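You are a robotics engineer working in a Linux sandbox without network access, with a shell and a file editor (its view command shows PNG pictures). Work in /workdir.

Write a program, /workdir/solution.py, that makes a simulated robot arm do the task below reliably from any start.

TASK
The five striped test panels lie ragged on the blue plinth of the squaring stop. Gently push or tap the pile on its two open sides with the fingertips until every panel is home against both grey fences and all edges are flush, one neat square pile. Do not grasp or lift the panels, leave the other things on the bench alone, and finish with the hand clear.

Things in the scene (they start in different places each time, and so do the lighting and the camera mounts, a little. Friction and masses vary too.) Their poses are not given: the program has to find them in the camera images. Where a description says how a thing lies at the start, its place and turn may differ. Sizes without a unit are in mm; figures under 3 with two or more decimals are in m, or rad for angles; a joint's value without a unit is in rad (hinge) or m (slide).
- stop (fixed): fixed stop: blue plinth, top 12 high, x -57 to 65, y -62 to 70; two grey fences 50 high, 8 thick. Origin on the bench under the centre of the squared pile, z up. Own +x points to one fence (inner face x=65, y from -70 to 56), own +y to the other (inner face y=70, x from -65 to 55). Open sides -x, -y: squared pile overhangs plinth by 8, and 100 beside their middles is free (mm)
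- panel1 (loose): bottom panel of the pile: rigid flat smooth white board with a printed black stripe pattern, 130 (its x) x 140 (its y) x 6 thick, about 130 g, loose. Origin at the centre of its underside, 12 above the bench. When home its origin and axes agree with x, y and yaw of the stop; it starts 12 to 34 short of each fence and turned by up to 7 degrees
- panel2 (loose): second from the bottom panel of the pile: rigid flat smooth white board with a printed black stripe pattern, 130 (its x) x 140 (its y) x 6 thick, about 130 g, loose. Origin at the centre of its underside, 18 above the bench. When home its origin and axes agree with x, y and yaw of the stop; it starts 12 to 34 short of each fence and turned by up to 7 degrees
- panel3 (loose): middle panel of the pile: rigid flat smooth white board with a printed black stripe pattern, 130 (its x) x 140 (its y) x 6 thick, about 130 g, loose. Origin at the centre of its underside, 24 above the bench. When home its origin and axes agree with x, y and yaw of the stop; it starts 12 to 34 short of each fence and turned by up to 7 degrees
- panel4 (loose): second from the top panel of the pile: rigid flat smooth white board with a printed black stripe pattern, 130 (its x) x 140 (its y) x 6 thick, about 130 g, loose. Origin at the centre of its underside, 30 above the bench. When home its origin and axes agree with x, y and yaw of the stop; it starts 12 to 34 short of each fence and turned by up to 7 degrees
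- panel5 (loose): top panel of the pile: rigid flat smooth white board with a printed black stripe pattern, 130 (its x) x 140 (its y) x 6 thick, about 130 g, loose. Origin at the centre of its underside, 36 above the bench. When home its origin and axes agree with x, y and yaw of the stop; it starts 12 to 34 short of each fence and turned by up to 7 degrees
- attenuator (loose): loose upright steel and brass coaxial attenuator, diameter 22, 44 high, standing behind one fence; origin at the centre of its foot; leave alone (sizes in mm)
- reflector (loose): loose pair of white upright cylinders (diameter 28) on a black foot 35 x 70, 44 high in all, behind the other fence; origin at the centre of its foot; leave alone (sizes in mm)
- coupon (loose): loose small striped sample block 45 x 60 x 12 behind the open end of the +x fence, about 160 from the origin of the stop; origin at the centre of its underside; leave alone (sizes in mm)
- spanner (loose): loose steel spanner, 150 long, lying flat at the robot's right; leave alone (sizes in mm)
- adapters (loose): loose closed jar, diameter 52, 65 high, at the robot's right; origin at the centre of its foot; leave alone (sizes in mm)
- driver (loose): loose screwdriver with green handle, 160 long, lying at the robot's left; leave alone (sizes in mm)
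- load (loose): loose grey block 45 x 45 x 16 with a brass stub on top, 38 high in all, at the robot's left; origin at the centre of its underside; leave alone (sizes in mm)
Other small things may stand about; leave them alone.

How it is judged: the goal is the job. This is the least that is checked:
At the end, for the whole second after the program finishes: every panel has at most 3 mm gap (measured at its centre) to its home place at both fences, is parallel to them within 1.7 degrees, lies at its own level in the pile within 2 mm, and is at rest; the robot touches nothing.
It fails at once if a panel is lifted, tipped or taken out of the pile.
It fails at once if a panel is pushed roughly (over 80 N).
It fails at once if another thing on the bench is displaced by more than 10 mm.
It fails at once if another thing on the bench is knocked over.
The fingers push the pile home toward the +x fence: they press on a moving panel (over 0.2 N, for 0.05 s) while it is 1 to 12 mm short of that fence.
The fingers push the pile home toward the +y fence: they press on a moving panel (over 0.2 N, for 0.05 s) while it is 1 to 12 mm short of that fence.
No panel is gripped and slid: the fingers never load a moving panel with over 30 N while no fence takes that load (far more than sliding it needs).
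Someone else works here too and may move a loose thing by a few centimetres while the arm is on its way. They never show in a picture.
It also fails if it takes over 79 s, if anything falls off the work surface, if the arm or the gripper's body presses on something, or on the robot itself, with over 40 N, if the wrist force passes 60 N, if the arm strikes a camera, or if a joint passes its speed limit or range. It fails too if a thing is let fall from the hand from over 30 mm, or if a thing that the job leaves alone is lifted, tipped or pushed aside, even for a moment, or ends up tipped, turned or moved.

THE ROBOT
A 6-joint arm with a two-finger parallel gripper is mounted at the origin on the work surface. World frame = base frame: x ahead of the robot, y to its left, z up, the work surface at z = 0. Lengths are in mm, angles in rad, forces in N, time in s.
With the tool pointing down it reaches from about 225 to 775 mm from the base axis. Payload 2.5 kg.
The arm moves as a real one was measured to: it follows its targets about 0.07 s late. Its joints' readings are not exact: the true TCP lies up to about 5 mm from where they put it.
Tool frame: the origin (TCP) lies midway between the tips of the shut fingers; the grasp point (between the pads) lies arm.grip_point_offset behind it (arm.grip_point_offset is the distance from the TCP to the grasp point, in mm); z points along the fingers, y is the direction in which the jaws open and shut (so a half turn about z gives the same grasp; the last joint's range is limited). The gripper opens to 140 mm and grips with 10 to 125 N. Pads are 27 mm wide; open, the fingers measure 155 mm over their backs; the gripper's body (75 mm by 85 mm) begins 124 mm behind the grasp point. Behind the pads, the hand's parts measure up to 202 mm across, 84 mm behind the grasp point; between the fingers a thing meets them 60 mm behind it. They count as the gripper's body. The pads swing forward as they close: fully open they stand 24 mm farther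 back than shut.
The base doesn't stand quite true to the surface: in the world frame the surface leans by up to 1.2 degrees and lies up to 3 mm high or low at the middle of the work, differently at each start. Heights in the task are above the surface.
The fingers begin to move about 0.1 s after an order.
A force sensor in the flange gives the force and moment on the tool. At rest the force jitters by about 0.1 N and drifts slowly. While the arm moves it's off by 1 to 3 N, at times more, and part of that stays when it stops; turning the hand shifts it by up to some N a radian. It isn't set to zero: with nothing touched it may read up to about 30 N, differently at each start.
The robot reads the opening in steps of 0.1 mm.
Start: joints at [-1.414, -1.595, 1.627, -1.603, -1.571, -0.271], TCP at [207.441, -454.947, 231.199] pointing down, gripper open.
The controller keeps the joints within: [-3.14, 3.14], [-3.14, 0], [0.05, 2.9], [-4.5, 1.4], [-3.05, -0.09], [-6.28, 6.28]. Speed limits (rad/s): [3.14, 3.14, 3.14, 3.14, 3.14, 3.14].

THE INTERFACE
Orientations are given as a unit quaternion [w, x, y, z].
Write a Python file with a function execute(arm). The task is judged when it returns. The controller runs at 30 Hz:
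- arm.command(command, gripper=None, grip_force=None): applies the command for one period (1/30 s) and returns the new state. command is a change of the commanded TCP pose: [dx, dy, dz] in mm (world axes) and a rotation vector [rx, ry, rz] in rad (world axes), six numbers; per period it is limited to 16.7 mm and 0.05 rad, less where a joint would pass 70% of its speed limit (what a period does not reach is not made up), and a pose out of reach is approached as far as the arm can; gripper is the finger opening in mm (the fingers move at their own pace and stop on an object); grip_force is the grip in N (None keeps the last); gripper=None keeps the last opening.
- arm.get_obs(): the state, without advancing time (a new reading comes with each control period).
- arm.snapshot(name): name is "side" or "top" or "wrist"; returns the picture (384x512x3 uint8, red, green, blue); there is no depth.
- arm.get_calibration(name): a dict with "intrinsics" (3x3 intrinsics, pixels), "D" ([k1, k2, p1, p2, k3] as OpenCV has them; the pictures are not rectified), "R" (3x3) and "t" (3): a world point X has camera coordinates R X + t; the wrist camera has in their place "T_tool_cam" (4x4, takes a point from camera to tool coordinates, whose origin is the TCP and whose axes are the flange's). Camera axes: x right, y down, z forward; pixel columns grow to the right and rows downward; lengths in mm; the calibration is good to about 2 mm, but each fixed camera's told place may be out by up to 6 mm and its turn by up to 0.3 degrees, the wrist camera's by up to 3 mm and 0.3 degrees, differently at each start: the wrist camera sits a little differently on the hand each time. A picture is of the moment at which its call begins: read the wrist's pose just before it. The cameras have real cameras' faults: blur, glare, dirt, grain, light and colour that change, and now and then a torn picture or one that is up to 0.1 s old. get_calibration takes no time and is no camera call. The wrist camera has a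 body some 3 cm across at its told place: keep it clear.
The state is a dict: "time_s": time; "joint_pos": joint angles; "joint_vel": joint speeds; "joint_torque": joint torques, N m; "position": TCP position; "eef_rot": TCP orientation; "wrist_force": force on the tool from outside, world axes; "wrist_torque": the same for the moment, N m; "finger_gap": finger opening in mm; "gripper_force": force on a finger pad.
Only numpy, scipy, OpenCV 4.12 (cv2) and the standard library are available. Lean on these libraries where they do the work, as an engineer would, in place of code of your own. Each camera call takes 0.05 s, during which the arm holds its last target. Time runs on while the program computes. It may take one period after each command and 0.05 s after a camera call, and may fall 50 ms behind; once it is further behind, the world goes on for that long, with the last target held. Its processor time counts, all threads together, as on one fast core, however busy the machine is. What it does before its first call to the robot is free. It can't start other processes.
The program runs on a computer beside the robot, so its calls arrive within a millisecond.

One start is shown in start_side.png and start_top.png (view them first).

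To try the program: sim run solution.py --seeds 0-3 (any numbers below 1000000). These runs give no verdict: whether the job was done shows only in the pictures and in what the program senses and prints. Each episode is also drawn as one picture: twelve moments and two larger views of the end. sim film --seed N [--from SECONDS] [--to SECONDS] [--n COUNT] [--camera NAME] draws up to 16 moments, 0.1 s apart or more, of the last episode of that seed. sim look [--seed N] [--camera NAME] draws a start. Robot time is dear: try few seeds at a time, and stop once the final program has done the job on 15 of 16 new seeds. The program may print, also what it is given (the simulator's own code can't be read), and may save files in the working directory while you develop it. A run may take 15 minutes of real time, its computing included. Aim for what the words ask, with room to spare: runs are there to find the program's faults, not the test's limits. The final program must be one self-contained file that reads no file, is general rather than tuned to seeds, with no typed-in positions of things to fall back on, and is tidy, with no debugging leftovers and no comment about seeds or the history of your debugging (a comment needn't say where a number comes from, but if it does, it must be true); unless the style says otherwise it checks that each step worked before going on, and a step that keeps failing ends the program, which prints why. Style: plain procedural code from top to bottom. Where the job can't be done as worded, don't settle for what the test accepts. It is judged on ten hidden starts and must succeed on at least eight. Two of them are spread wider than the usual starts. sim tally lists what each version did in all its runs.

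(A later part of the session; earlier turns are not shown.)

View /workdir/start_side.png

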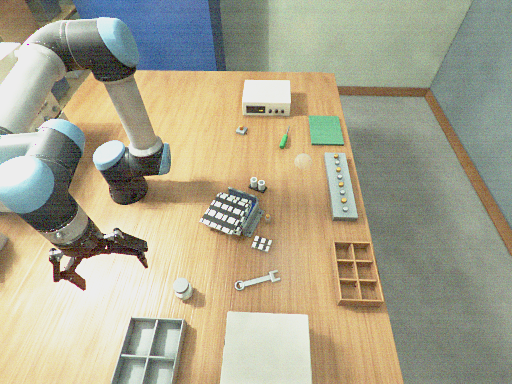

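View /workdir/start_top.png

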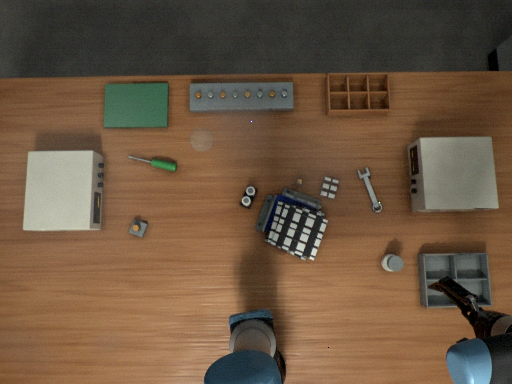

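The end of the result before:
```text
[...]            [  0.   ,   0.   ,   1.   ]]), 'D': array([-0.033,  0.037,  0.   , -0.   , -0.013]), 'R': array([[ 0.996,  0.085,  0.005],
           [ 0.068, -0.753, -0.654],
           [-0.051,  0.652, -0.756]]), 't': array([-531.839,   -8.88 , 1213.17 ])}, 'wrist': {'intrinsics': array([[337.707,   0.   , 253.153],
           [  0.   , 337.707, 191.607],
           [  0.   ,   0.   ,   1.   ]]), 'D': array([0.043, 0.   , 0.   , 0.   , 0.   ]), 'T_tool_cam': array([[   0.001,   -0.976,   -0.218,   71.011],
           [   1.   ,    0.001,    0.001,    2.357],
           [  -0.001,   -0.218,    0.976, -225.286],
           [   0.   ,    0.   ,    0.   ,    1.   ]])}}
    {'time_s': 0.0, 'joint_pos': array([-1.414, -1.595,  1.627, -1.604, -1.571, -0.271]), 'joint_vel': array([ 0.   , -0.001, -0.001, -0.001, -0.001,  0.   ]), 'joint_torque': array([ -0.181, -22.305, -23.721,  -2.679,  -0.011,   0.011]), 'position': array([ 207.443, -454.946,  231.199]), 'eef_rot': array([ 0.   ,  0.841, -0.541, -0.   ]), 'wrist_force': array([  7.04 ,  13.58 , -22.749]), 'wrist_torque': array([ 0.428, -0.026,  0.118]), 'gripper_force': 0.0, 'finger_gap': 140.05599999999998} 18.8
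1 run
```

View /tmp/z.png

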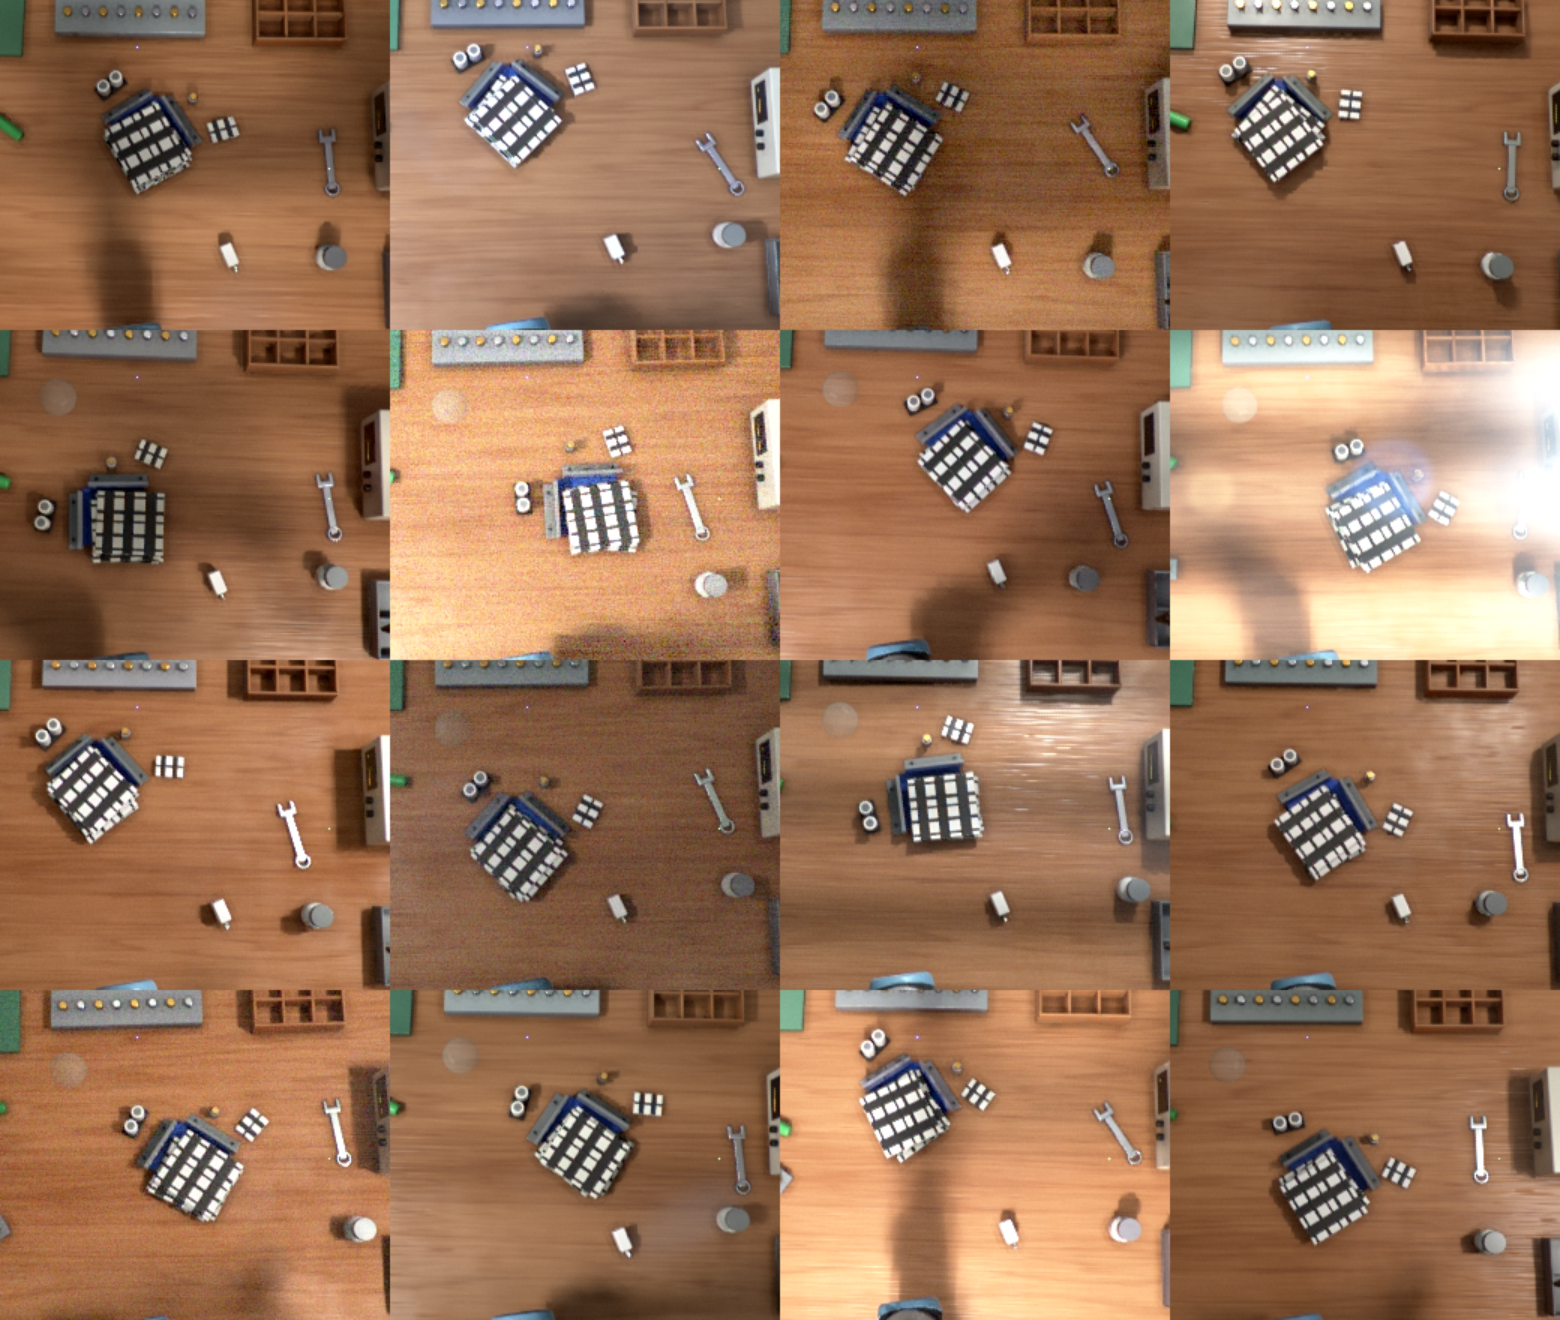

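```bash
cd /workdir; cat > probe1.py <<'E'
import numpy as np, cv2, pickle, time
from scipy.spatial.transform import Rotation as Rot
def rot_of(o): return Rot.from_quat(np.roll(o['eef_rot'],-1))
def down(yaw): return Rot.from_euler('z',yaw)*Rot.from_euler('x',np.pi)
def ortho(img,c,xs,ys,z):
    X,Y=np.meshgrid(xs,ys,indexing='ij')
    P=np.stack([X,Y,np.full_like(X,z)],-1).reshape(-1,3)
    uv=cv2.projectPoints(P,cv2.Rodrigues(np.array(c['R']))[0],np.array(c['t'],float),np.array(c['intrinsics']),np.array(c['D']))[0].reshape(*X.shape,2).astype(np.float32)
    return cv2.remap(img,uv,None,cv2.INTER_LINEAR,borderMode=cv2.BORDER_REPLICATE)
def coarse(img,c):
    xs=np.arange(220,780,3.);ys=np.arange(-450,450,3.)
    g=ortho(img,c,xs,ys,42.).astype(np.float32).mean(2)
    b=np.abs(cv2.GaussianBlur(g,(0,0),1)-cv2.GaussianBlur(g,(0,0),4))
    s=cv2.GaussianBlur(b,(0,0),14)
    i,j=np.unravel_index(s.argmax(),s.shape)
    return np.array([xs[i],ys[j]])
def execute(arm):
    C={n:arm.get_calibration(n) for n in('top','side','wrist')}
    o=arm.get_obs(); st={'p':np.array(o['position']),'r':rot_of(o)}
    def move(p,r,T,g=None):
        p0,r0=st['p'],st['r']; rv=(r*r0.inv()).as_rotvec(); n=int(T*30); a0=0
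        for k in range(1,n+1):
            u=k/n;a=u*u*(3-2*u)
            arm.command(np.r_[(p-p0)*(a-a0),rv*(a-a0)],gripper=g);a0=a
        st['p'],st['r']=np.array(p),r
        for k in range(10): arm.command(np.zeros(6))
    top=arm.snapshot('top');side=arm.snapshot('side')
    c=coarse(top,C['top']);print(c)
    V=[]
    for yaw,off,z,g in[(-.4,(-40,0),150,140),(.4,(-30,0),90,140),(1.1,(-110,0),100,70)]:
        r=down(yaw);p=np.r_[c+Rot.from_euler('z',yaw).apply([*off,0])[:2],z]
        move(p,r,2.5 if not V else 1.2,g)
        o=arm.get_obs();V.append((o,arm.snapshot('wrist')));print(o['position']-p,o['wrist_force'])
    pickle.dump(dict(C=C,top=top,side=side,V=V,side2=arm.snapshot('side')),open('d/p1_%d_%d.pkl'%tuple(c),'wb'))
E
python3 -c "
from probe1 import *
C=pickle.load(open('d/cal.pkl','rb'))
for i in [1,2,3,4]+list(range(7,23)): print(i,coarse(cv2.imread(f'pics/look_{i}.png'),C['top']))
"; sim run probe1.py --seeds 0,9,11; ls d
```

```text
1 [ 532. -105.]
2 [511. -75.]
3 [ 457. -102.]
4 [ 472. -144.]
7 [565. -18.]
8 [616.  30.]
9 [553.  60.]
10 [580.  66.]
11 [454.  39.]
12 [ 466. -132.]
13 [580. -93.]
14 [ 430. -126.]
15 [589.  99.]
16 [457.  30.]
17 [550. -39.]
18 [505. -21.]
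19 [ 475. -108.]
20 [ 526. -114.]
21 [607.  39.]
22 [427. -27.]
seed 0: ran (7.5 s)
  peaks (forces smoothed over 0.04 s; joint_speed as a share of its limit): {'wrist_N': 0.6, 'joint_speed': 0.34}
  printed:
    [ 532. -105.]
    [-0.00059994  0.00967167 -0.00150507] [  0.99099027  12.2310058  -23.01349719]
    [-0.00181955 -0.00712189  0.0023119 ] [ -2.97623184   7.18949822 -23.07282418]
    [-0.00544898 -0.00126627 -0.00461135] [ -1.98135143   2.13983856 -22.73173601]
seed 9: ran (7.5 s)
  peaks (forces smoothed over 0.04 s; joint_speed as a share of its limit): {'wrist_N': 0.55, 'joint_speed': 0.35}
  printed:
    [ 469. -126.]
    [-0.00272761  0.00458312 -0.0019374 ] [ -7.65162035  -2.12932543 -10.34804091]
    [-0.0013861   0.00016121 -0.00648848] [-9.63277601 -0.41900838 -9.96190866]
    [-0.00713042  0.00100725 -0.00710327] [-12.08751283  -0.38757528 -10.53256562]
seed 11: ran (7.5 s)
  peaks (forces smoothed over 0.04 s; joint_speed as a share of its limit): {'wrist_N': 0.55, 'joint_speed': 0.36}
  printed:
    [ 421. -108.]
    [-0.00398407  0.00313002 -0.00328082] [-9.092683    6.73334071 -7.75032911]
    [-0.00184335 -0.00548772  0.00182847] [-7.73079672  8.48176655 -7.60137376]
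    [-0.00124757 -0.00545481  0.00101238] [-8.14428396  9.88926855 -7.93849115]
seed 0 drawn, picture: /workdir/pics/film_4_0.png
seed 9 drawn, picture: /workdir/pics/film_4_9.png
seed 11 drawn, picture: /workdir/pics/film_4_11.png
3 run
cal.pkl
p1_421_-108.pkl
p1_469_-126.pkl
p1_532_-105.pkl
```

```bash
cd /workdir; python3 -c "
import cv2,numpy as np,pickle,glob
R=[]
for f in sorted(glob.glob('d/p1_*')):
    d=pickle.load(open(f,'rb'));R.append(np.hstack([v[1] for v in d['V']]))
cv2.imwrite('/tmp/z.png',np.vstack(R)[...,::-1])"
```

View /tmp/z.png

View /workdir/pics/film_4_0.png

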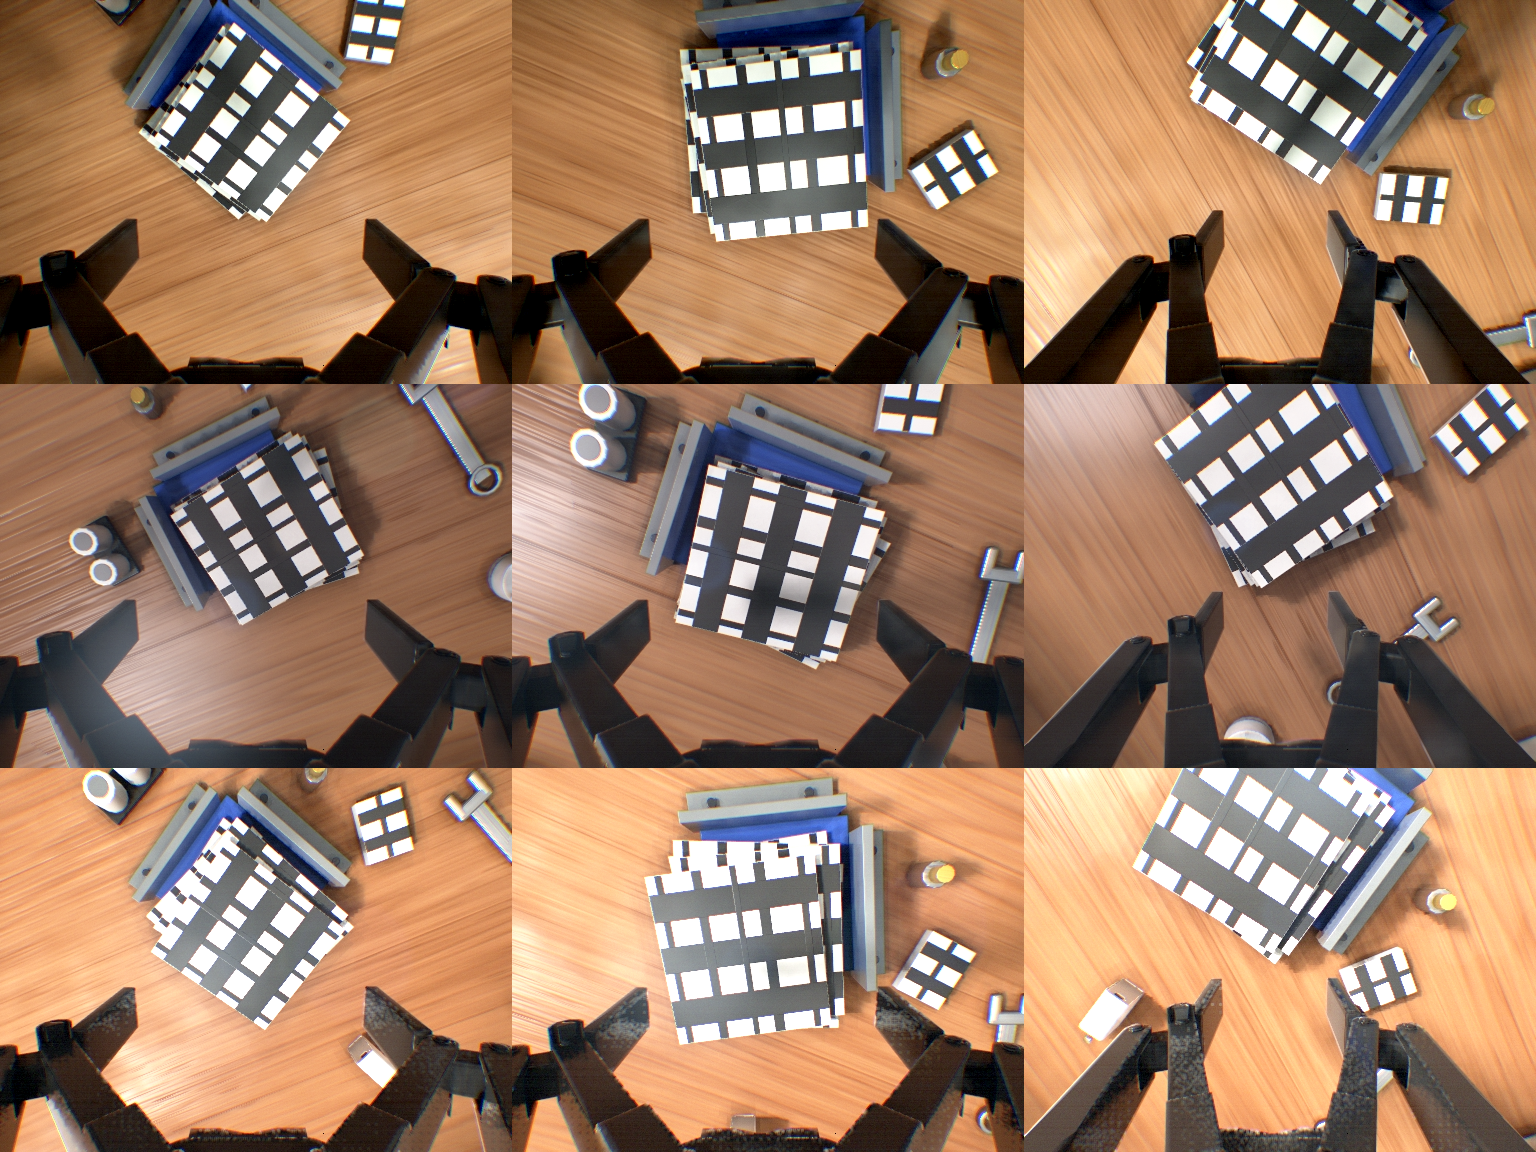

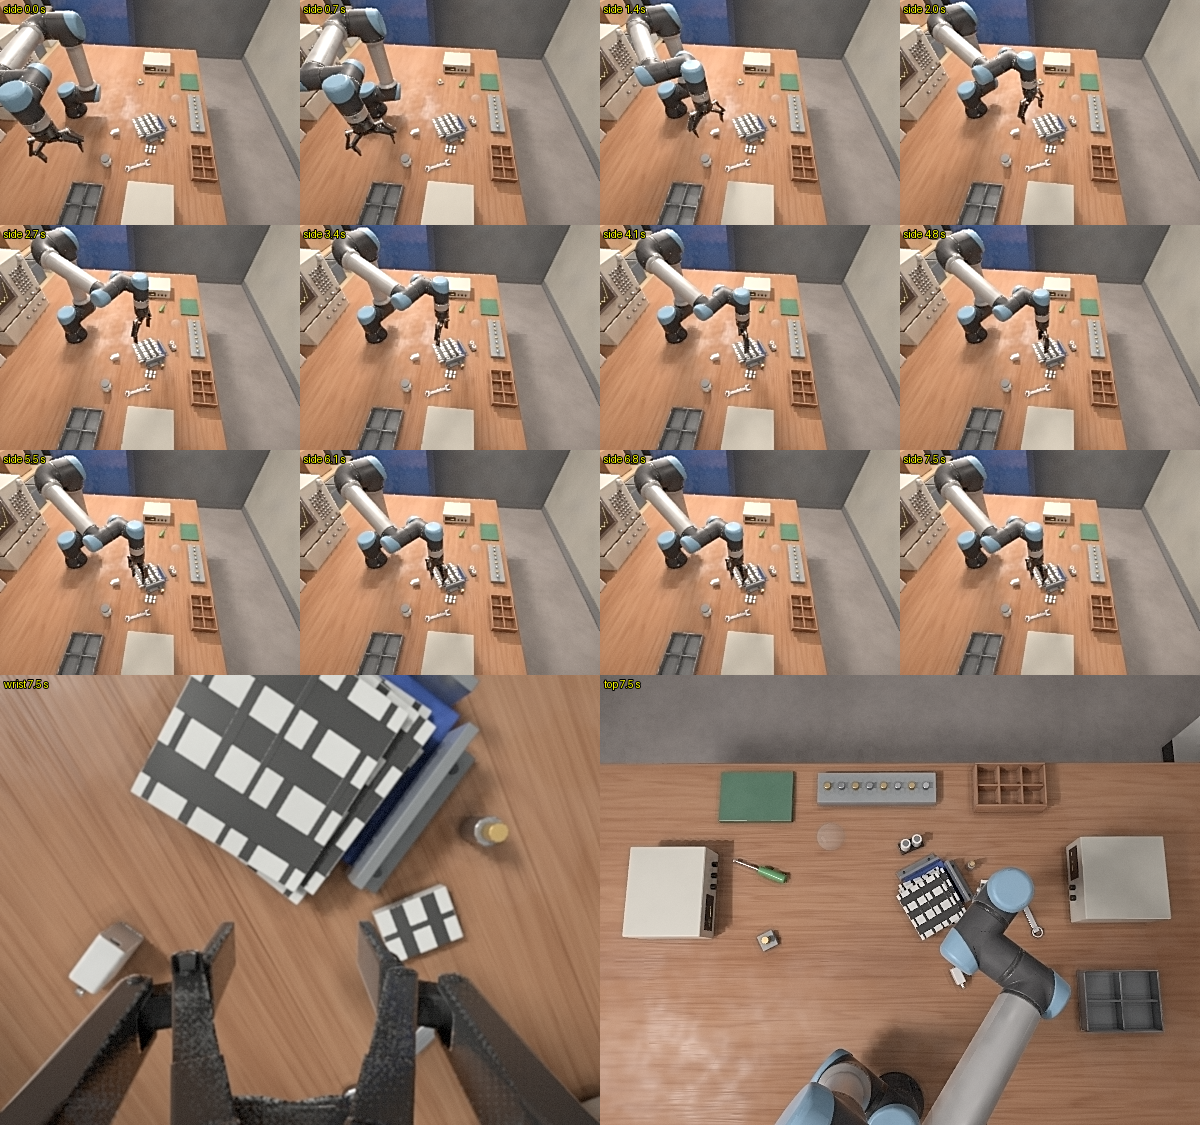

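```bash
cd /workdir; cat > dev1.py <<'E'
import numpy as np, cv2, pickle, glob, time
from scipy.spatial.transform import Rotation as Rot
from scipy.optimize import minimize
def mkview(o,img,cal):
    Rt=Rot.from_quat(np.roll(o['eef_rot'],-1)).as_matrix();T=np.array(cal['T_tool_cam'])
    Rc=Rt@T[:3,:3];pc=Rt@T[:3,3]+o['position']
    return dict(img=img.astype(np.float32),R=Rc.T,t=-Rc.T@pc,K=np.array(cal['intrinsics']),D=np.array(cal['D']))
def project(v,P):
    c=P@v['R'].T+v['t'];x=c[...,0]/c[...,2];y=c[...,1]/c[...,2];r=x*x+y*y;k=v['D']
    f=1+r*(k[0]+r*(k[1]+r*k[4]))
    return np.stack([v['K'][0,0]*x*f+v['K'][0,2],v['K'][1,1]*y*f+v['K'][1,2]],-1).astype(np.float32)
def tow(s,P): return P@Rot.from_euler('z',s[3]).as_matrix().T+s[:3]
def ortho(v,s,xs,ys,z):
    X,Y=np.meshgrid(xs,ys,indexing='ij')
    return cv2.remap(v['img'],project(v,tow(s,np.stack([X,Y,np.full_like(X,z)],-1))),None,cv2.INTER_LINEAR)
if __name__=='__main__':
  out=[]
  for f in sorted(glob.glob('d/p1_*')):
    d=pickle.load(open(f,'rb'));V=[mkview(o,i,d['C']['wrist']) for o,i in d['V']]
    c=[float(a) for a in f[5:-4].split('_')]
    g=np.arange(-180,180,2.)
    im=ortho(V[1],np.r_[c,0,0],g,g,25.)
    ch=(im[...,0]-im[...,2])/(im.sum(2)+30); 
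    X,Y=np.meshgrid(np.arange(-130,131,2.),np.arange(-130,131,2.),indexing='ij')
    best=(-1,)
    for a in np.radians(np.arange(-180,180,3)):
        x=X*np.cos(a)+Y*np.sin(a);y=-X*np.sin(a)+Y*np.cos(a)
        box=lambda x0,x1,y0,y1:(x>=x0)&(x<=x1)&(y>=y0)&(y<=y1)
        T=np.full(X.shape,.2,np.float32);T[box(-88,45,-93,50)|box(65,88,-70,56)|box(-65,55,70,93)]=0
        T[box(48,65,-62,70)|box(-57,65,53,70)]=-.3
        r=cv2.matchTemplate(ch,T,cv2.TM_CCOEFF_NORMED);i,j=np.unravel_index(r.argmax(),r.shape)
        if r[i,j]>best[0]:best=(r[i,j],c[0]+g[i+65],c[1]+g[j+65],0,a)
    print(best);s=np.array(best[1:])
    g=np.arange(120,-130,-.5)
    out.append(np.vstack([ortho(V[1],s,g,g,z) for z in(50.,4.)]))
  o=np.hstack(out).astype(np.uint8)
  cv2.imwrite('/tmp/z.png',o[...,::-1])
E
python3 dev1.py
```

View /tmp/z.png

```text
(np.float32(0.70852655), np.float64(469.0), np.float64(-116.0), 0, np.float64(-1.0471975511965976))
(np.float32(0.7370495), np.float64(485.0), np.float64(-122.0), 0, np.float64(0.0))
(np.float32(0.707521), np.float64(558.0), np.float64(-109.0), 0, np.float64(-1.0471975511965976))
```

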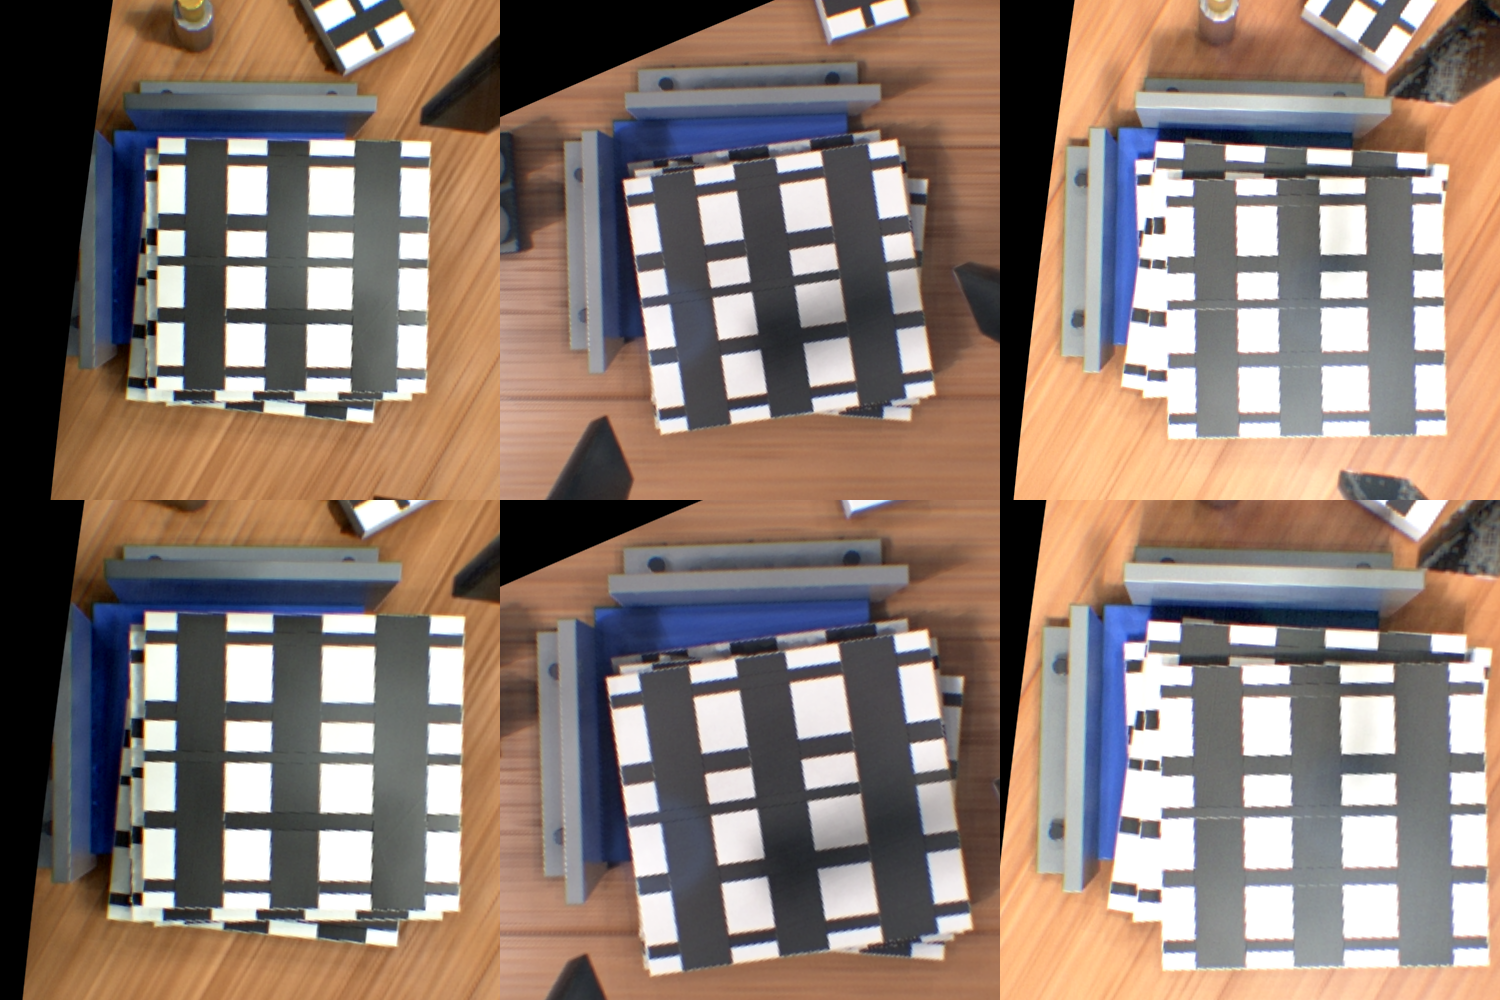

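```bash
cd /workdir; cat > solution.py <<'E'
"""Square a ragged pile of panels against the two fences of the stop.

The top camera finds the pile and the wrist camera measures the stop. The hand points down with
its fingers apart, so the narrow sides of the two pads form two upright pushers that span all five
panels. They push each open side in turn until the fence takes the load, and a last picture checks
that nothing sticks out of the pile.

Lengths are in mm. A stop pose is [x, y, z, yaw]; side 0 is pushed along the stop's +x, side 1
along its +y.
"""
import cv2
import numpy as np
from scipy.optimize import minimize
from scipy.spatial.transform import Rotation

RATE = 30.0
TIME_LIMIT = 79.0

# The stop and the pile, in the stop's frame.
HALF_PANEL = (65.0, 70.0)
FENCE_SPAN = ((-70.0, 56.0), (-65.0, 55.0))
FENCE_THICKNESS, FENCE_TOP = 8.0, 50.0
FLANGE_REACH, FLANGE_TOP = 30.0, 4.0
PLINTH_TOP, PILE_MIDDLE, PILE_TOP = 12.0, 27.0, 42.0
FREE_STRIP = 100.0

# Pushing.
HALF_PAD = 13.5
FINGER_GAP = 60.0
HOVER_HEIGHT = 85.0
TIP_CLEARANCE = 5.0
LANDING_MARGIN = 14.0
TOUCH_FORCE = 4.0
HOME_FORCE = 18.0
FLUSH_TOLERANCE = 2.0


class StepFailed(Exception):
    """A step could not be done; the message says why."""


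# ---------------------------------------------------------------- frames

def to_world(stop, points):
    """Points of the stop's frame in the world frame."""
    c, s = np.cos(stop[3]), np.sin(stop[3])
    return np.asarray(points, float) @ np.array([[c, s, 0], [-s, c, 0], [0, 0, 1]]) + stop[:3]


def side_point(side, along, across, height):
    """Stop-frame points from coordinates along and across a side's push direction."""
    x, y = (along, across) if side == 0 else (across, along)
    return np.stack(np.broadcast_arrays(x, y, height), -1).astype(float)


def tool_pose(state):
    return np.array(state["position"]), Rotation.from_quat(np.roll(state["eef_rot"], -1))


def pointing_down(yaw):
    return Rotation.from_euler("xz", [np.pi, yaw])


# ---------------------------------------------------------------- motion

def hold(arm, periods):
    """Keep still; returns the mean wrist force over the last three periods."""
    forces = [arm.command(np.zeros(6))["wrist_force"] for _ in range(periods)]
    return np.mean(forces[-3:], axis=0)


def move_by(arm, shift, turn=np.zeros(3), speed=300.0, gripper=None):
    """Smooth straight move; speed is the peak speed."""
    duration = max(1.5 * np.linalg.norm(shift) / speed, 1.5 * np.linalg.norm(turn) / 1.3, 0.3)
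    u = np.linspace(0, 1, int(duration * RATE) + 2)
    for share in np.diff(u * u * (3 - 2 * u)):
        arm.command(np.r_[shift, turn] * share, gripper=gripper)
    hold(arm, 6)


def move_to(arm, position, yaw, gripper=None):
    """Free move to a pose with the tool pointing down, checked on arrival."""
    for _ in range(3):
        here, rotation = tool_pose(arm.get_obs())
        turn = (pointing_down(yaw) * rotation.inv()).as_rotvec()
        move_by(arm, position - here, turn, gripper=gripper)
        here, rotation = tool_pose(arm.get_obs())
        if (np.linalg.norm(position - here) < 1.5
                and (pointing_down(yaw) * rotation.inv()).magnitude() < 0.01):
            return
    raise StepFailed(f"the arm cannot reach {np.round(position)}")


def feel_along(arm, direction, legs, force_limit):
    """Advance through legs of (length, speed) until the opposing force passes the limit.

    The hand slows as the force grows. Returns whether the limit was met, and the TCP position.
    """
    zero = hold(arm, 4)
    force, speed = 0.0, 0.0
    for length, leg_speed in legs:
        while length > 0:
            wanted = max(leg_speed * min(1.0, 2.0 * (1.0 - force / force_limit)), 2.0)
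            speed = min(wanted, speed + 5.0)
            state = arm.command(np.r_[direction * speed / RATE, 0, 0, 0])
            length -= speed / RATE
            force = (zero - state["wrist_force"]) @ direction
            if force > force_limit:
                return True, np.array(state["position"])
    return False, np.array(arm.get_obs()["position"])


# ---------------------------------------------------------------- pictures

def take_view(arm, name):
    """Median of three pictures (against grain and torn frames), with the camera's model."""
    calibration = arm.get_calibration(name)
    if name == "wrist":
        position, rotation = tool_pose(arm.get_obs())
        mount = np.array(calibration["T_tool_cam"])
        R = (rotation.as_matrix() @ mount[:3, :3]).T
        t = -R @ (position + rotation.apply(mount[:3, 3]))
    else:
        R, t = np.array(calibration["R"]), np.array(calibration["t"], float)
    image = np.median([arm.snapshot(name) for _ in range(3)], axis=0).astype(np.float32)
    return {"image": image, "rvec": cv2.Rodrigues(R)[0], "t": t,
            "K": np.array(calibration["intrinsics"]), "D": np.array(calibration["D"])}


def colours_at(view, points):
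    """The picture's colours at a 2-D array of world points."""
    pixels = cv2.projectPoints(points.reshape(-1, 3), view["rvec"], view["t"], view["K"], view["D"])[0]
    pixels = pixels.reshape(*points.shape[:2], 2).astype(np.float32)
    return cv2.remap(view["image"], pixels, None, cv2.INTER_LINEAR, borderMode=cv2.BORDER_REPLICATE)


def warmth(colours):
    """Red against blue, whatever the brightness: high on wood, 0 on grey, low on the plinth."""
    return (colours[..., 0] - colours[..., 2]) / (colours.sum(-1) + 30.0)


def find_pile(view):
    """World (x, y) of the largest patch of strong stripes within the arm's reach."""
    xs, ys = np.arange(240.0, 780.0, 3.0), np.arange(-450.0, 450.0, 3.0)
    grey = colours_at(view, side_point(0, xs[:, None], ys, PILE_TOP)).mean(-1)
    stripes = np.abs(cv2.GaussianBlur(grey, (0, 0), 1) - cv2.GaussianBlur(grey, (0, 0), 4))
    row, column = np.unravel_index(cv2.GaussianBlur(stripes, (0, 0), 14).argmax(), grey.shape)
    return np.array([xs[row], ys[column]])


def match_stop(view, centre):
    """Rough stop pose, and its score, from a warmth template tried at every yaw."""
    grid = np.arange(-200.0, 201.0, 2.5)
    seen = warmth(colours_at(view, side_point(0, centre[0] + grid[:, None], centre[1] + grid, PILE_MIDDLE)))
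    inset = 30
    u, v = np.meshgrid(grid[inset:-inset], grid[inset:-inset], indexing="ij")
    best_score, best_pose = -1.0, None
    for yaw in np.radians(np.arange(-180, 180, 3)):
        x, y = u * np.cos(yaw) + v * np.sin(yaw), v * np.cos(yaw) - u * np.sin(yaw)
        template = np.full(x.shape, 0.2, np.float32)
        for x0, x1, y0, y1, value in ((-92, 50, -97, 55, 0), (65, 90, -70, 56, 0), (-65, 55, 70, 95, 0),
                                      (50, 65, -62, 70, -0.25), (-57, 65, 55, 70, -0.25)):
            template[(x >= x0) & (x <= x1) & (y >= y0) & (y <= y1)] = value
        _, score, _, (column, row) = cv2.minMaxLoc(cv2.matchTemplate(seen, template, cv2.TM_CCOEFF_NORMED))
        if score > best_score:
            offset = (np.array([row, column]) - inset) * 2.5
            best_score, best_pose = score, np.r_[centre + offset, 0.0, yaw]
    return best_pose, best_score


def stop_edges():
    """Short pieces of the fences' and flanges' edges: sample points, and each piece's normal."""
    points, normals = [], []
    for side in (0, 1):
        inner, (low, high) = HALF_PANEL[side], FENCE_SPAN[side]
        for along, height in ((inner, FENCE_TOP), (inner + FENCE_THICKNESS, FENCE_TOP),
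                              (inner + FLANGE_REACH, FLANGE_TOP)):
            for across in np.linspace(low + 2, high - 2, 36).reshape(6, 6):
                points.append(side_point(side, along, across, height))
                normals.append(side_point(side, 1, 0, 0))
        for across in (low, high):
            for along, height in ((inner + np.linspace(1, 7, 6), FENCE_TOP),
                                  (inner + FLANGE_REACH - np.linspace(1, 7, 6), FLANGE_TOP)):
                points.append(side_point(side, along, across, height))
                normals.append(side_point(side, 0, 1, 0))
    return np.array(points), np.array(normals)[:, None]


def fit_stop(view, guess):
    """Stop pose whose edges lie best on the picture's edges, and the share of edges seen there."""
    points, normals = stop_edges()
    pairs = np.concatenate([points + normals, points - normals], axis=1)
    units = np.array([1.0, 1.0, 2.0, 0.01])

    def contrasts(step):
        level = np.log(colours_at(view, to_world(guess + step * units, pairs)) + 30.0)
        return np.linalg.norm(level[:, :6].mean(1) - level[:, 6:].mean(1), axis=1)

    def cost(step):
        return -np.sqrt(np.minimum(contrasts(step), 0.6)).mean()

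    shifts = np.arange(-10, 11, 2.0)
    starts = [np.array([x, y, 0, a]) for x in shifts for y in shifts for a in np.arange(-7.5, 8, 2.5)]
    fits = [minimize(cost, start, method="Nelder-Mead",
                     options={"initial_simplex": start + np.r_[np.zeros((1, 4)), np.eye(4)],
                              "xatol": 0.05, "fatol": 1e-3})
            for start in sorted(starts, key=cost)[:4]]
    step = min(fits, key=lambda fit: fit.fun).x
    return guess + step * units, np.mean(contrasts(step) > 0.08)


def overhang(view, stop, side, lanes):
    """How far the pile sticks out past its home edge, in 16 mm wide lanes centred as given."""
    out = np.arange(-20.0, 85.0, 0.5)
    window = 8
    step = np.r_[np.ones(window), 0, -np.ones(window)]
    result = []
    for lane in lanes:
        points = side_point(side, -HALF_PANEL[side] - out[:, None], lane + np.arange(-8.0, 9.0), PILE_MIDDLE)
        profile = warmth(colours_at(view, to_world(stop, points))).mean(1)
        rise = np.convolve(profile, step, "valid")
        result.append(out[window + rise.argmax()])
    return np.array(result)


# ---------------------------------------------------------------- steps

def place_camera(arm, spot, height, yaw):
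    """Open the fingers out of the picture and bring the wrist camera over a spot."""
    offset = pointing_down(yaw).apply(np.array(arm.get_calibration("wrist")["T_tool_cam"])[:3, 3])
    move_to(arm, np.r_[spot[:2], height] - offset, yaw, gripper=140.0)
    hold(arm, 4)


def view_from_open_corner(arm, stop):
    """From over the open corner both open sides are seen edge-on, so no panel hides another."""
    corner = to_world(stop, [-HALF_PANEL[0], -HALF_PANEL[1], 0])
    place_camera(arm, corner, 440.0, stop[3] - np.pi / 4)
    return take_view(arm, "wrist")


def locate_stop(arm):
    """Stop pose, accepted once two wrist views agree on it."""
    centre = find_pile(take_view(arm, "top"))
    for attempt in range(3):
        bearing = np.arctan2(centre[1], centre[0])
        spot = centre + 10.0 * np.array([np.cos(bearing), np.sin(bearing)])
        place_camera(arm, spot, 440.0, bearing - 0.5 * attempt)
        view = take_view(arm, "wrist")
        rough, score = match_stop(view, centre)
        first, seen1 = fit_stop(view, rough)
        stop, seen = fit_stop(view_from_open_corner(arm, first), first)
        print(rough, score, first, seen1, stop, seen)
        if (score > 0.45 and seen > 0.5 and np.linalg.norm(stop[:2] - first[:2]) < 8
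                and abs(stop[3] - first[3]) < 0.03):
            return stop, first
    raise StepFailed("the stop was not found")


def push_side(arm, stop, side, lane):
    """Set the fingertips down beside one open side and push the pile home."""
    yaw = stop[3] + side * np.pi / 2
    forward = np.array([np.cos(yaw), np.sin(yaw), 0.0])
    up = np.array([0.0, 0.0, 1.0])
    home = -HALF_PANEL[side] - HALF_PAD

    move_to(arm, to_world(stop, side_point(side, home - 55.0, lane, HOVER_HEIGHT)), yaw, gripper=FINGER_GAP)
    hold(arm, 4)
    o = overhang(take_view(arm, "wrist"), stop, side, lane + np.arange(-36, 37, 12))
    run_up = max(o.max(), 0.0) + LANDING_MARGIN
    move_to(arm, to_world(stop, side_point(side, home - run_up, lane, 50.0)), yaw)
    touched, bench = feel_along(arm, -up, ((40.0, 45.0), (35.0, 10.0)), TOUCH_FORCE)
    print(side, o, touched, bench[2] - stop[2])
    move_by(arm, up * (bench[2] + TIP_CLEARANCE - arm.get_obs()["position"][2]))
    stopped, end = feel_along(arm, forward, ((run_up - 7.0, 25.0), (20.0, 8.0)), HOME_FORCE)
    print(stopped, (end - stop[:3]) @ forward - home, end[2] - bench[2], arm.get_obs()["time_s"])
    move_by(arm, -12.0 * forward, speed=60.0)
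    move_by(arm, up * HOVER_HEIGHT)


def execute(arm):
    np.set_printoptions(precision=3, suppress=True)
    try:
        stop, first = locate_stop(arm)
        for side, lane in ((0, -15), (1, -5), (0, -5), (1, -5)):
            push_side(arm, stop, side, lane)
        view = view_from_open_corner(arm, first)
        print([overhang(view, stop, side, np.arange(-48, 49, 16)) for side in (0, 1)])
    except StepFailed as failure:
        print("Stopped:", failure)
E
cat > wrap.py <<'E'

_execute = execute
def execute(arm):
    import pickle
    L = dict(states=[], pics=[], cal={n: arm.get_calibration(n) for n in ("top", "side", "wrist")})
    class A:
        grip_point_offset = arm.grip_point_offset
        def command(s, c, **k):
            o = arm.command(c, **k); L["states"].append((np.array(c), o)); return o
        def get_obs(s): return arm.get_obs()
        def get_calibration(s, n): return arm.get_calibration(n)
        def snapshot(s, n):
            o = arm.get_obs(); im = arm.snapshot(n); L["pics"].append((n, o, im)); return im
    try:
        _execute(A())
    finally:
        L["endtop"] = arm.snapshot("top")
        pickle.dump(L, open("d/run_%06d.pkl" % (int(L["pics"][0][2].sum()) % 1000000), "wb"))
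        print("log", int(L["pics"][0][2].sum()) % 1000000)
E
cat > dev2.py <<'E'
import solution as S, pickle, glob, time, numpy as np, cv2
np.set_printoptions(precision=3,suppress=True)
class Fake:
    def __init__(s,cal,o,ims): s.cal,s.o,s.ims=cal,o,list(ims)
    def get_calibration(s,n): return s.cal[n]
    def get_obs(s): return s.o
    def snapshot(s,n): return s.ims.pop(0)
def draw(v,stop,k=3):
    im=cv2.resize(v['image'].astype(np.uint8),None,fx=k,fy=k,interpolation=cv2.INTER_CUBIC)
    P=S.to_world(stop,S.stop_edges()[0]).reshape(-1,3)
    uv=cv2.projectPoints(P,v['rvec'],v['t'],v['K'],v['D'])[0][:,0]
    for u in uv: cv2.circle(im,tuple(np.round((u+.5)*k-.5).astype(int).tolist()),1,(255,0,0),-1)
    c=((uv.max(0)+uv.min(0))/2*k).astype(int); im=cv2.copyMakeBorder(im,400,400,400,400,0)
    return im[c[1]+100:c[1]+700,c[0]+100:c[0]+700]
if __name__=='__main__':
  out=[]
  for f in sorted(glob.glob('d/p1_*')):
    d=pickle.load(open(f,'rb'));c=np.array([float(a) for a in f[5:-4].split('_')]);row=[]
    for o,im in d['V'][:2]:
        v=S.take_view(Fake(d['C'],o,[im]*3),'wrist')
        t=time.process_time();r,sc=S.match_stop(v,c);t1=time.process_time();s,seen=S.fit_stop(v,r);print(r,sc,s,seen,t1-t,time.process_time()-t1)
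        for fr in (26,28,30,32,34,36):
            S.FLANGE_REACH=fr;print('  ',fr,*S.fit_stop(v,s))
        S.FLANGE_REACH=30
        row.append(draw(v,s))
    out.append(np.vstack(row))
  cv2.imwrite('/tmp/z.png',np.hstack(out)[...,::-1])
E
python3 dev2.py
```

View /tmp/z.png

```text
[ 468.5   -115.5      0.      -1.047] 0.8059129118919373 [ 469.66  -112.152    0.03    -1.051] 0.9772727272727273 0.20261798200000003 0.2690703139999999
   26 [ 472.491 -101.978   -1.041   -1.058] 0.8863636363636364
   28 [ 469.763 -111.862    0.289   -1.055] 0.8409090909090909
   30 [ 469.66  -112.152    0.03    -1.051] 0.9772727272727273
   32 [ 469.554 -111.758   -2.252   -1.057] 0.9772727272727273
   34 [ 469.715 -111.677   -1.501   -1.056] 0.9318181818181818
   36 [ 469.729 -111.935   -1.479   -1.053] 0.9318181818181818
[ 471.    -118.       0.      -1.047] 0.7535994052886963 [ 464.209 -119.657    0.391   -1.052] 0.8636363636363636 0.1940986619999996 0.26753392
   26 [ 459.73  -110.25    -0.042   -1.08 ] 0.7954545454545454
   28 [ 458.669 -107.417   -2.146   -1.061] 0.6818181818181818
   30 [ 464.248 -119.667    0.261   -1.052] 0.8636363636363636
   32 [ 470.97  -114.955   -0.353   -1.056] 0.7727272727272727
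   34 [ 464.929 -118.968   -2.886   -1.054] 0.7954545454545454
   36 [ 455.291 -121.9      5.16    -1.055] 0.7954545454545454
[ 484.  -123.5    0.     0. ] 0.8268674612045288 [ 485.985 -122.139    4.466    0.032] 1.0 0.1477699880000003 0.19549293199999962
   26 [ 485.824 -122.097    4.33     0.03 ] 0.8409090909090909
   28 [ 486.102 -122.571    7.611    0.036] 0.9772727272727273
   30 [ 485.985 -122.139    4.466    0.032] 1.0
   32 [ 486.365 -122.846    3.817    0.034] 1.0
   34 [ 485.87  -122.326    4.257    0.032] 0.8636363636363636
   36 [ 485.916 -122.375    4.651    0.03 ] 0.8181818181818182
[ 486.5   -123.5      0.       0.052] 0.8288269639015198 [ 486.963 -123.195    5.054    0.03 ] 1.0 0.1660240100000001 0.19040237499999968
   26 [ 486.733 -123.298    4.484    0.029] 0.8636363636363636
   28 [ 487.237 -123.315    7.053    0.034] 1.0
   30 [ 486.963 -123.195    5.054    0.03 ] 1.0
   32 [ 487.306 -123.837    3.949    0.033] 1.0
   34 [ 486.65  -123.314    5.567    0.029] 1.0
   36 [ 487.007 -130.715    7.447    0.03 ] 0.8181818181818182
[ 557.    -105.       0.      -1.047] 0.8277595043182373 [ 554.555 -105.157    7.21    -1.071] 1.0 0.15943849599999993 0.24643798800000027
   26 [ 554.647 -105.34     5.336   -1.069] 0.8409090909090909
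   28 [ 554.731 -105.793    8.692   -1.068] 0.9090909090909091
   30 [ 554.555 -105.157    7.21    -1.071] 1.0
   32 [ 554.46  -105.57     5.795   -1.067] 1.0
   34 [ 554.536 -105.481    5.961   -1.068] 1.0
   36 [ 554.504 -105.348    5.959   -1.069] 0.9090909090909091
[ 557.    -107.5      0.      -1.047] 0.8262724280357361 [ 555.068 -108.302    5.955   -1.07 ] 1.0 0.13639676699999903 0.19465336400000055
   26 [ 554.73  -108.52     5.124   -1.07 ] 0.8636363636363636
   28 [ 554.853 -108.693    6.021   -1.067] 0.7954545454545454
   30 [ 555.068 -108.302    5.955   -1.07 ] 1.0
   32 [ 554.751 -108.624    4.423   -1.071] 1.0
   34 [ 554.97  -108.634    5.361   -1.068] 1.0
   36 [ 555.045 -108.783    3.82    -1.07 ] 0.9090909090909091
```

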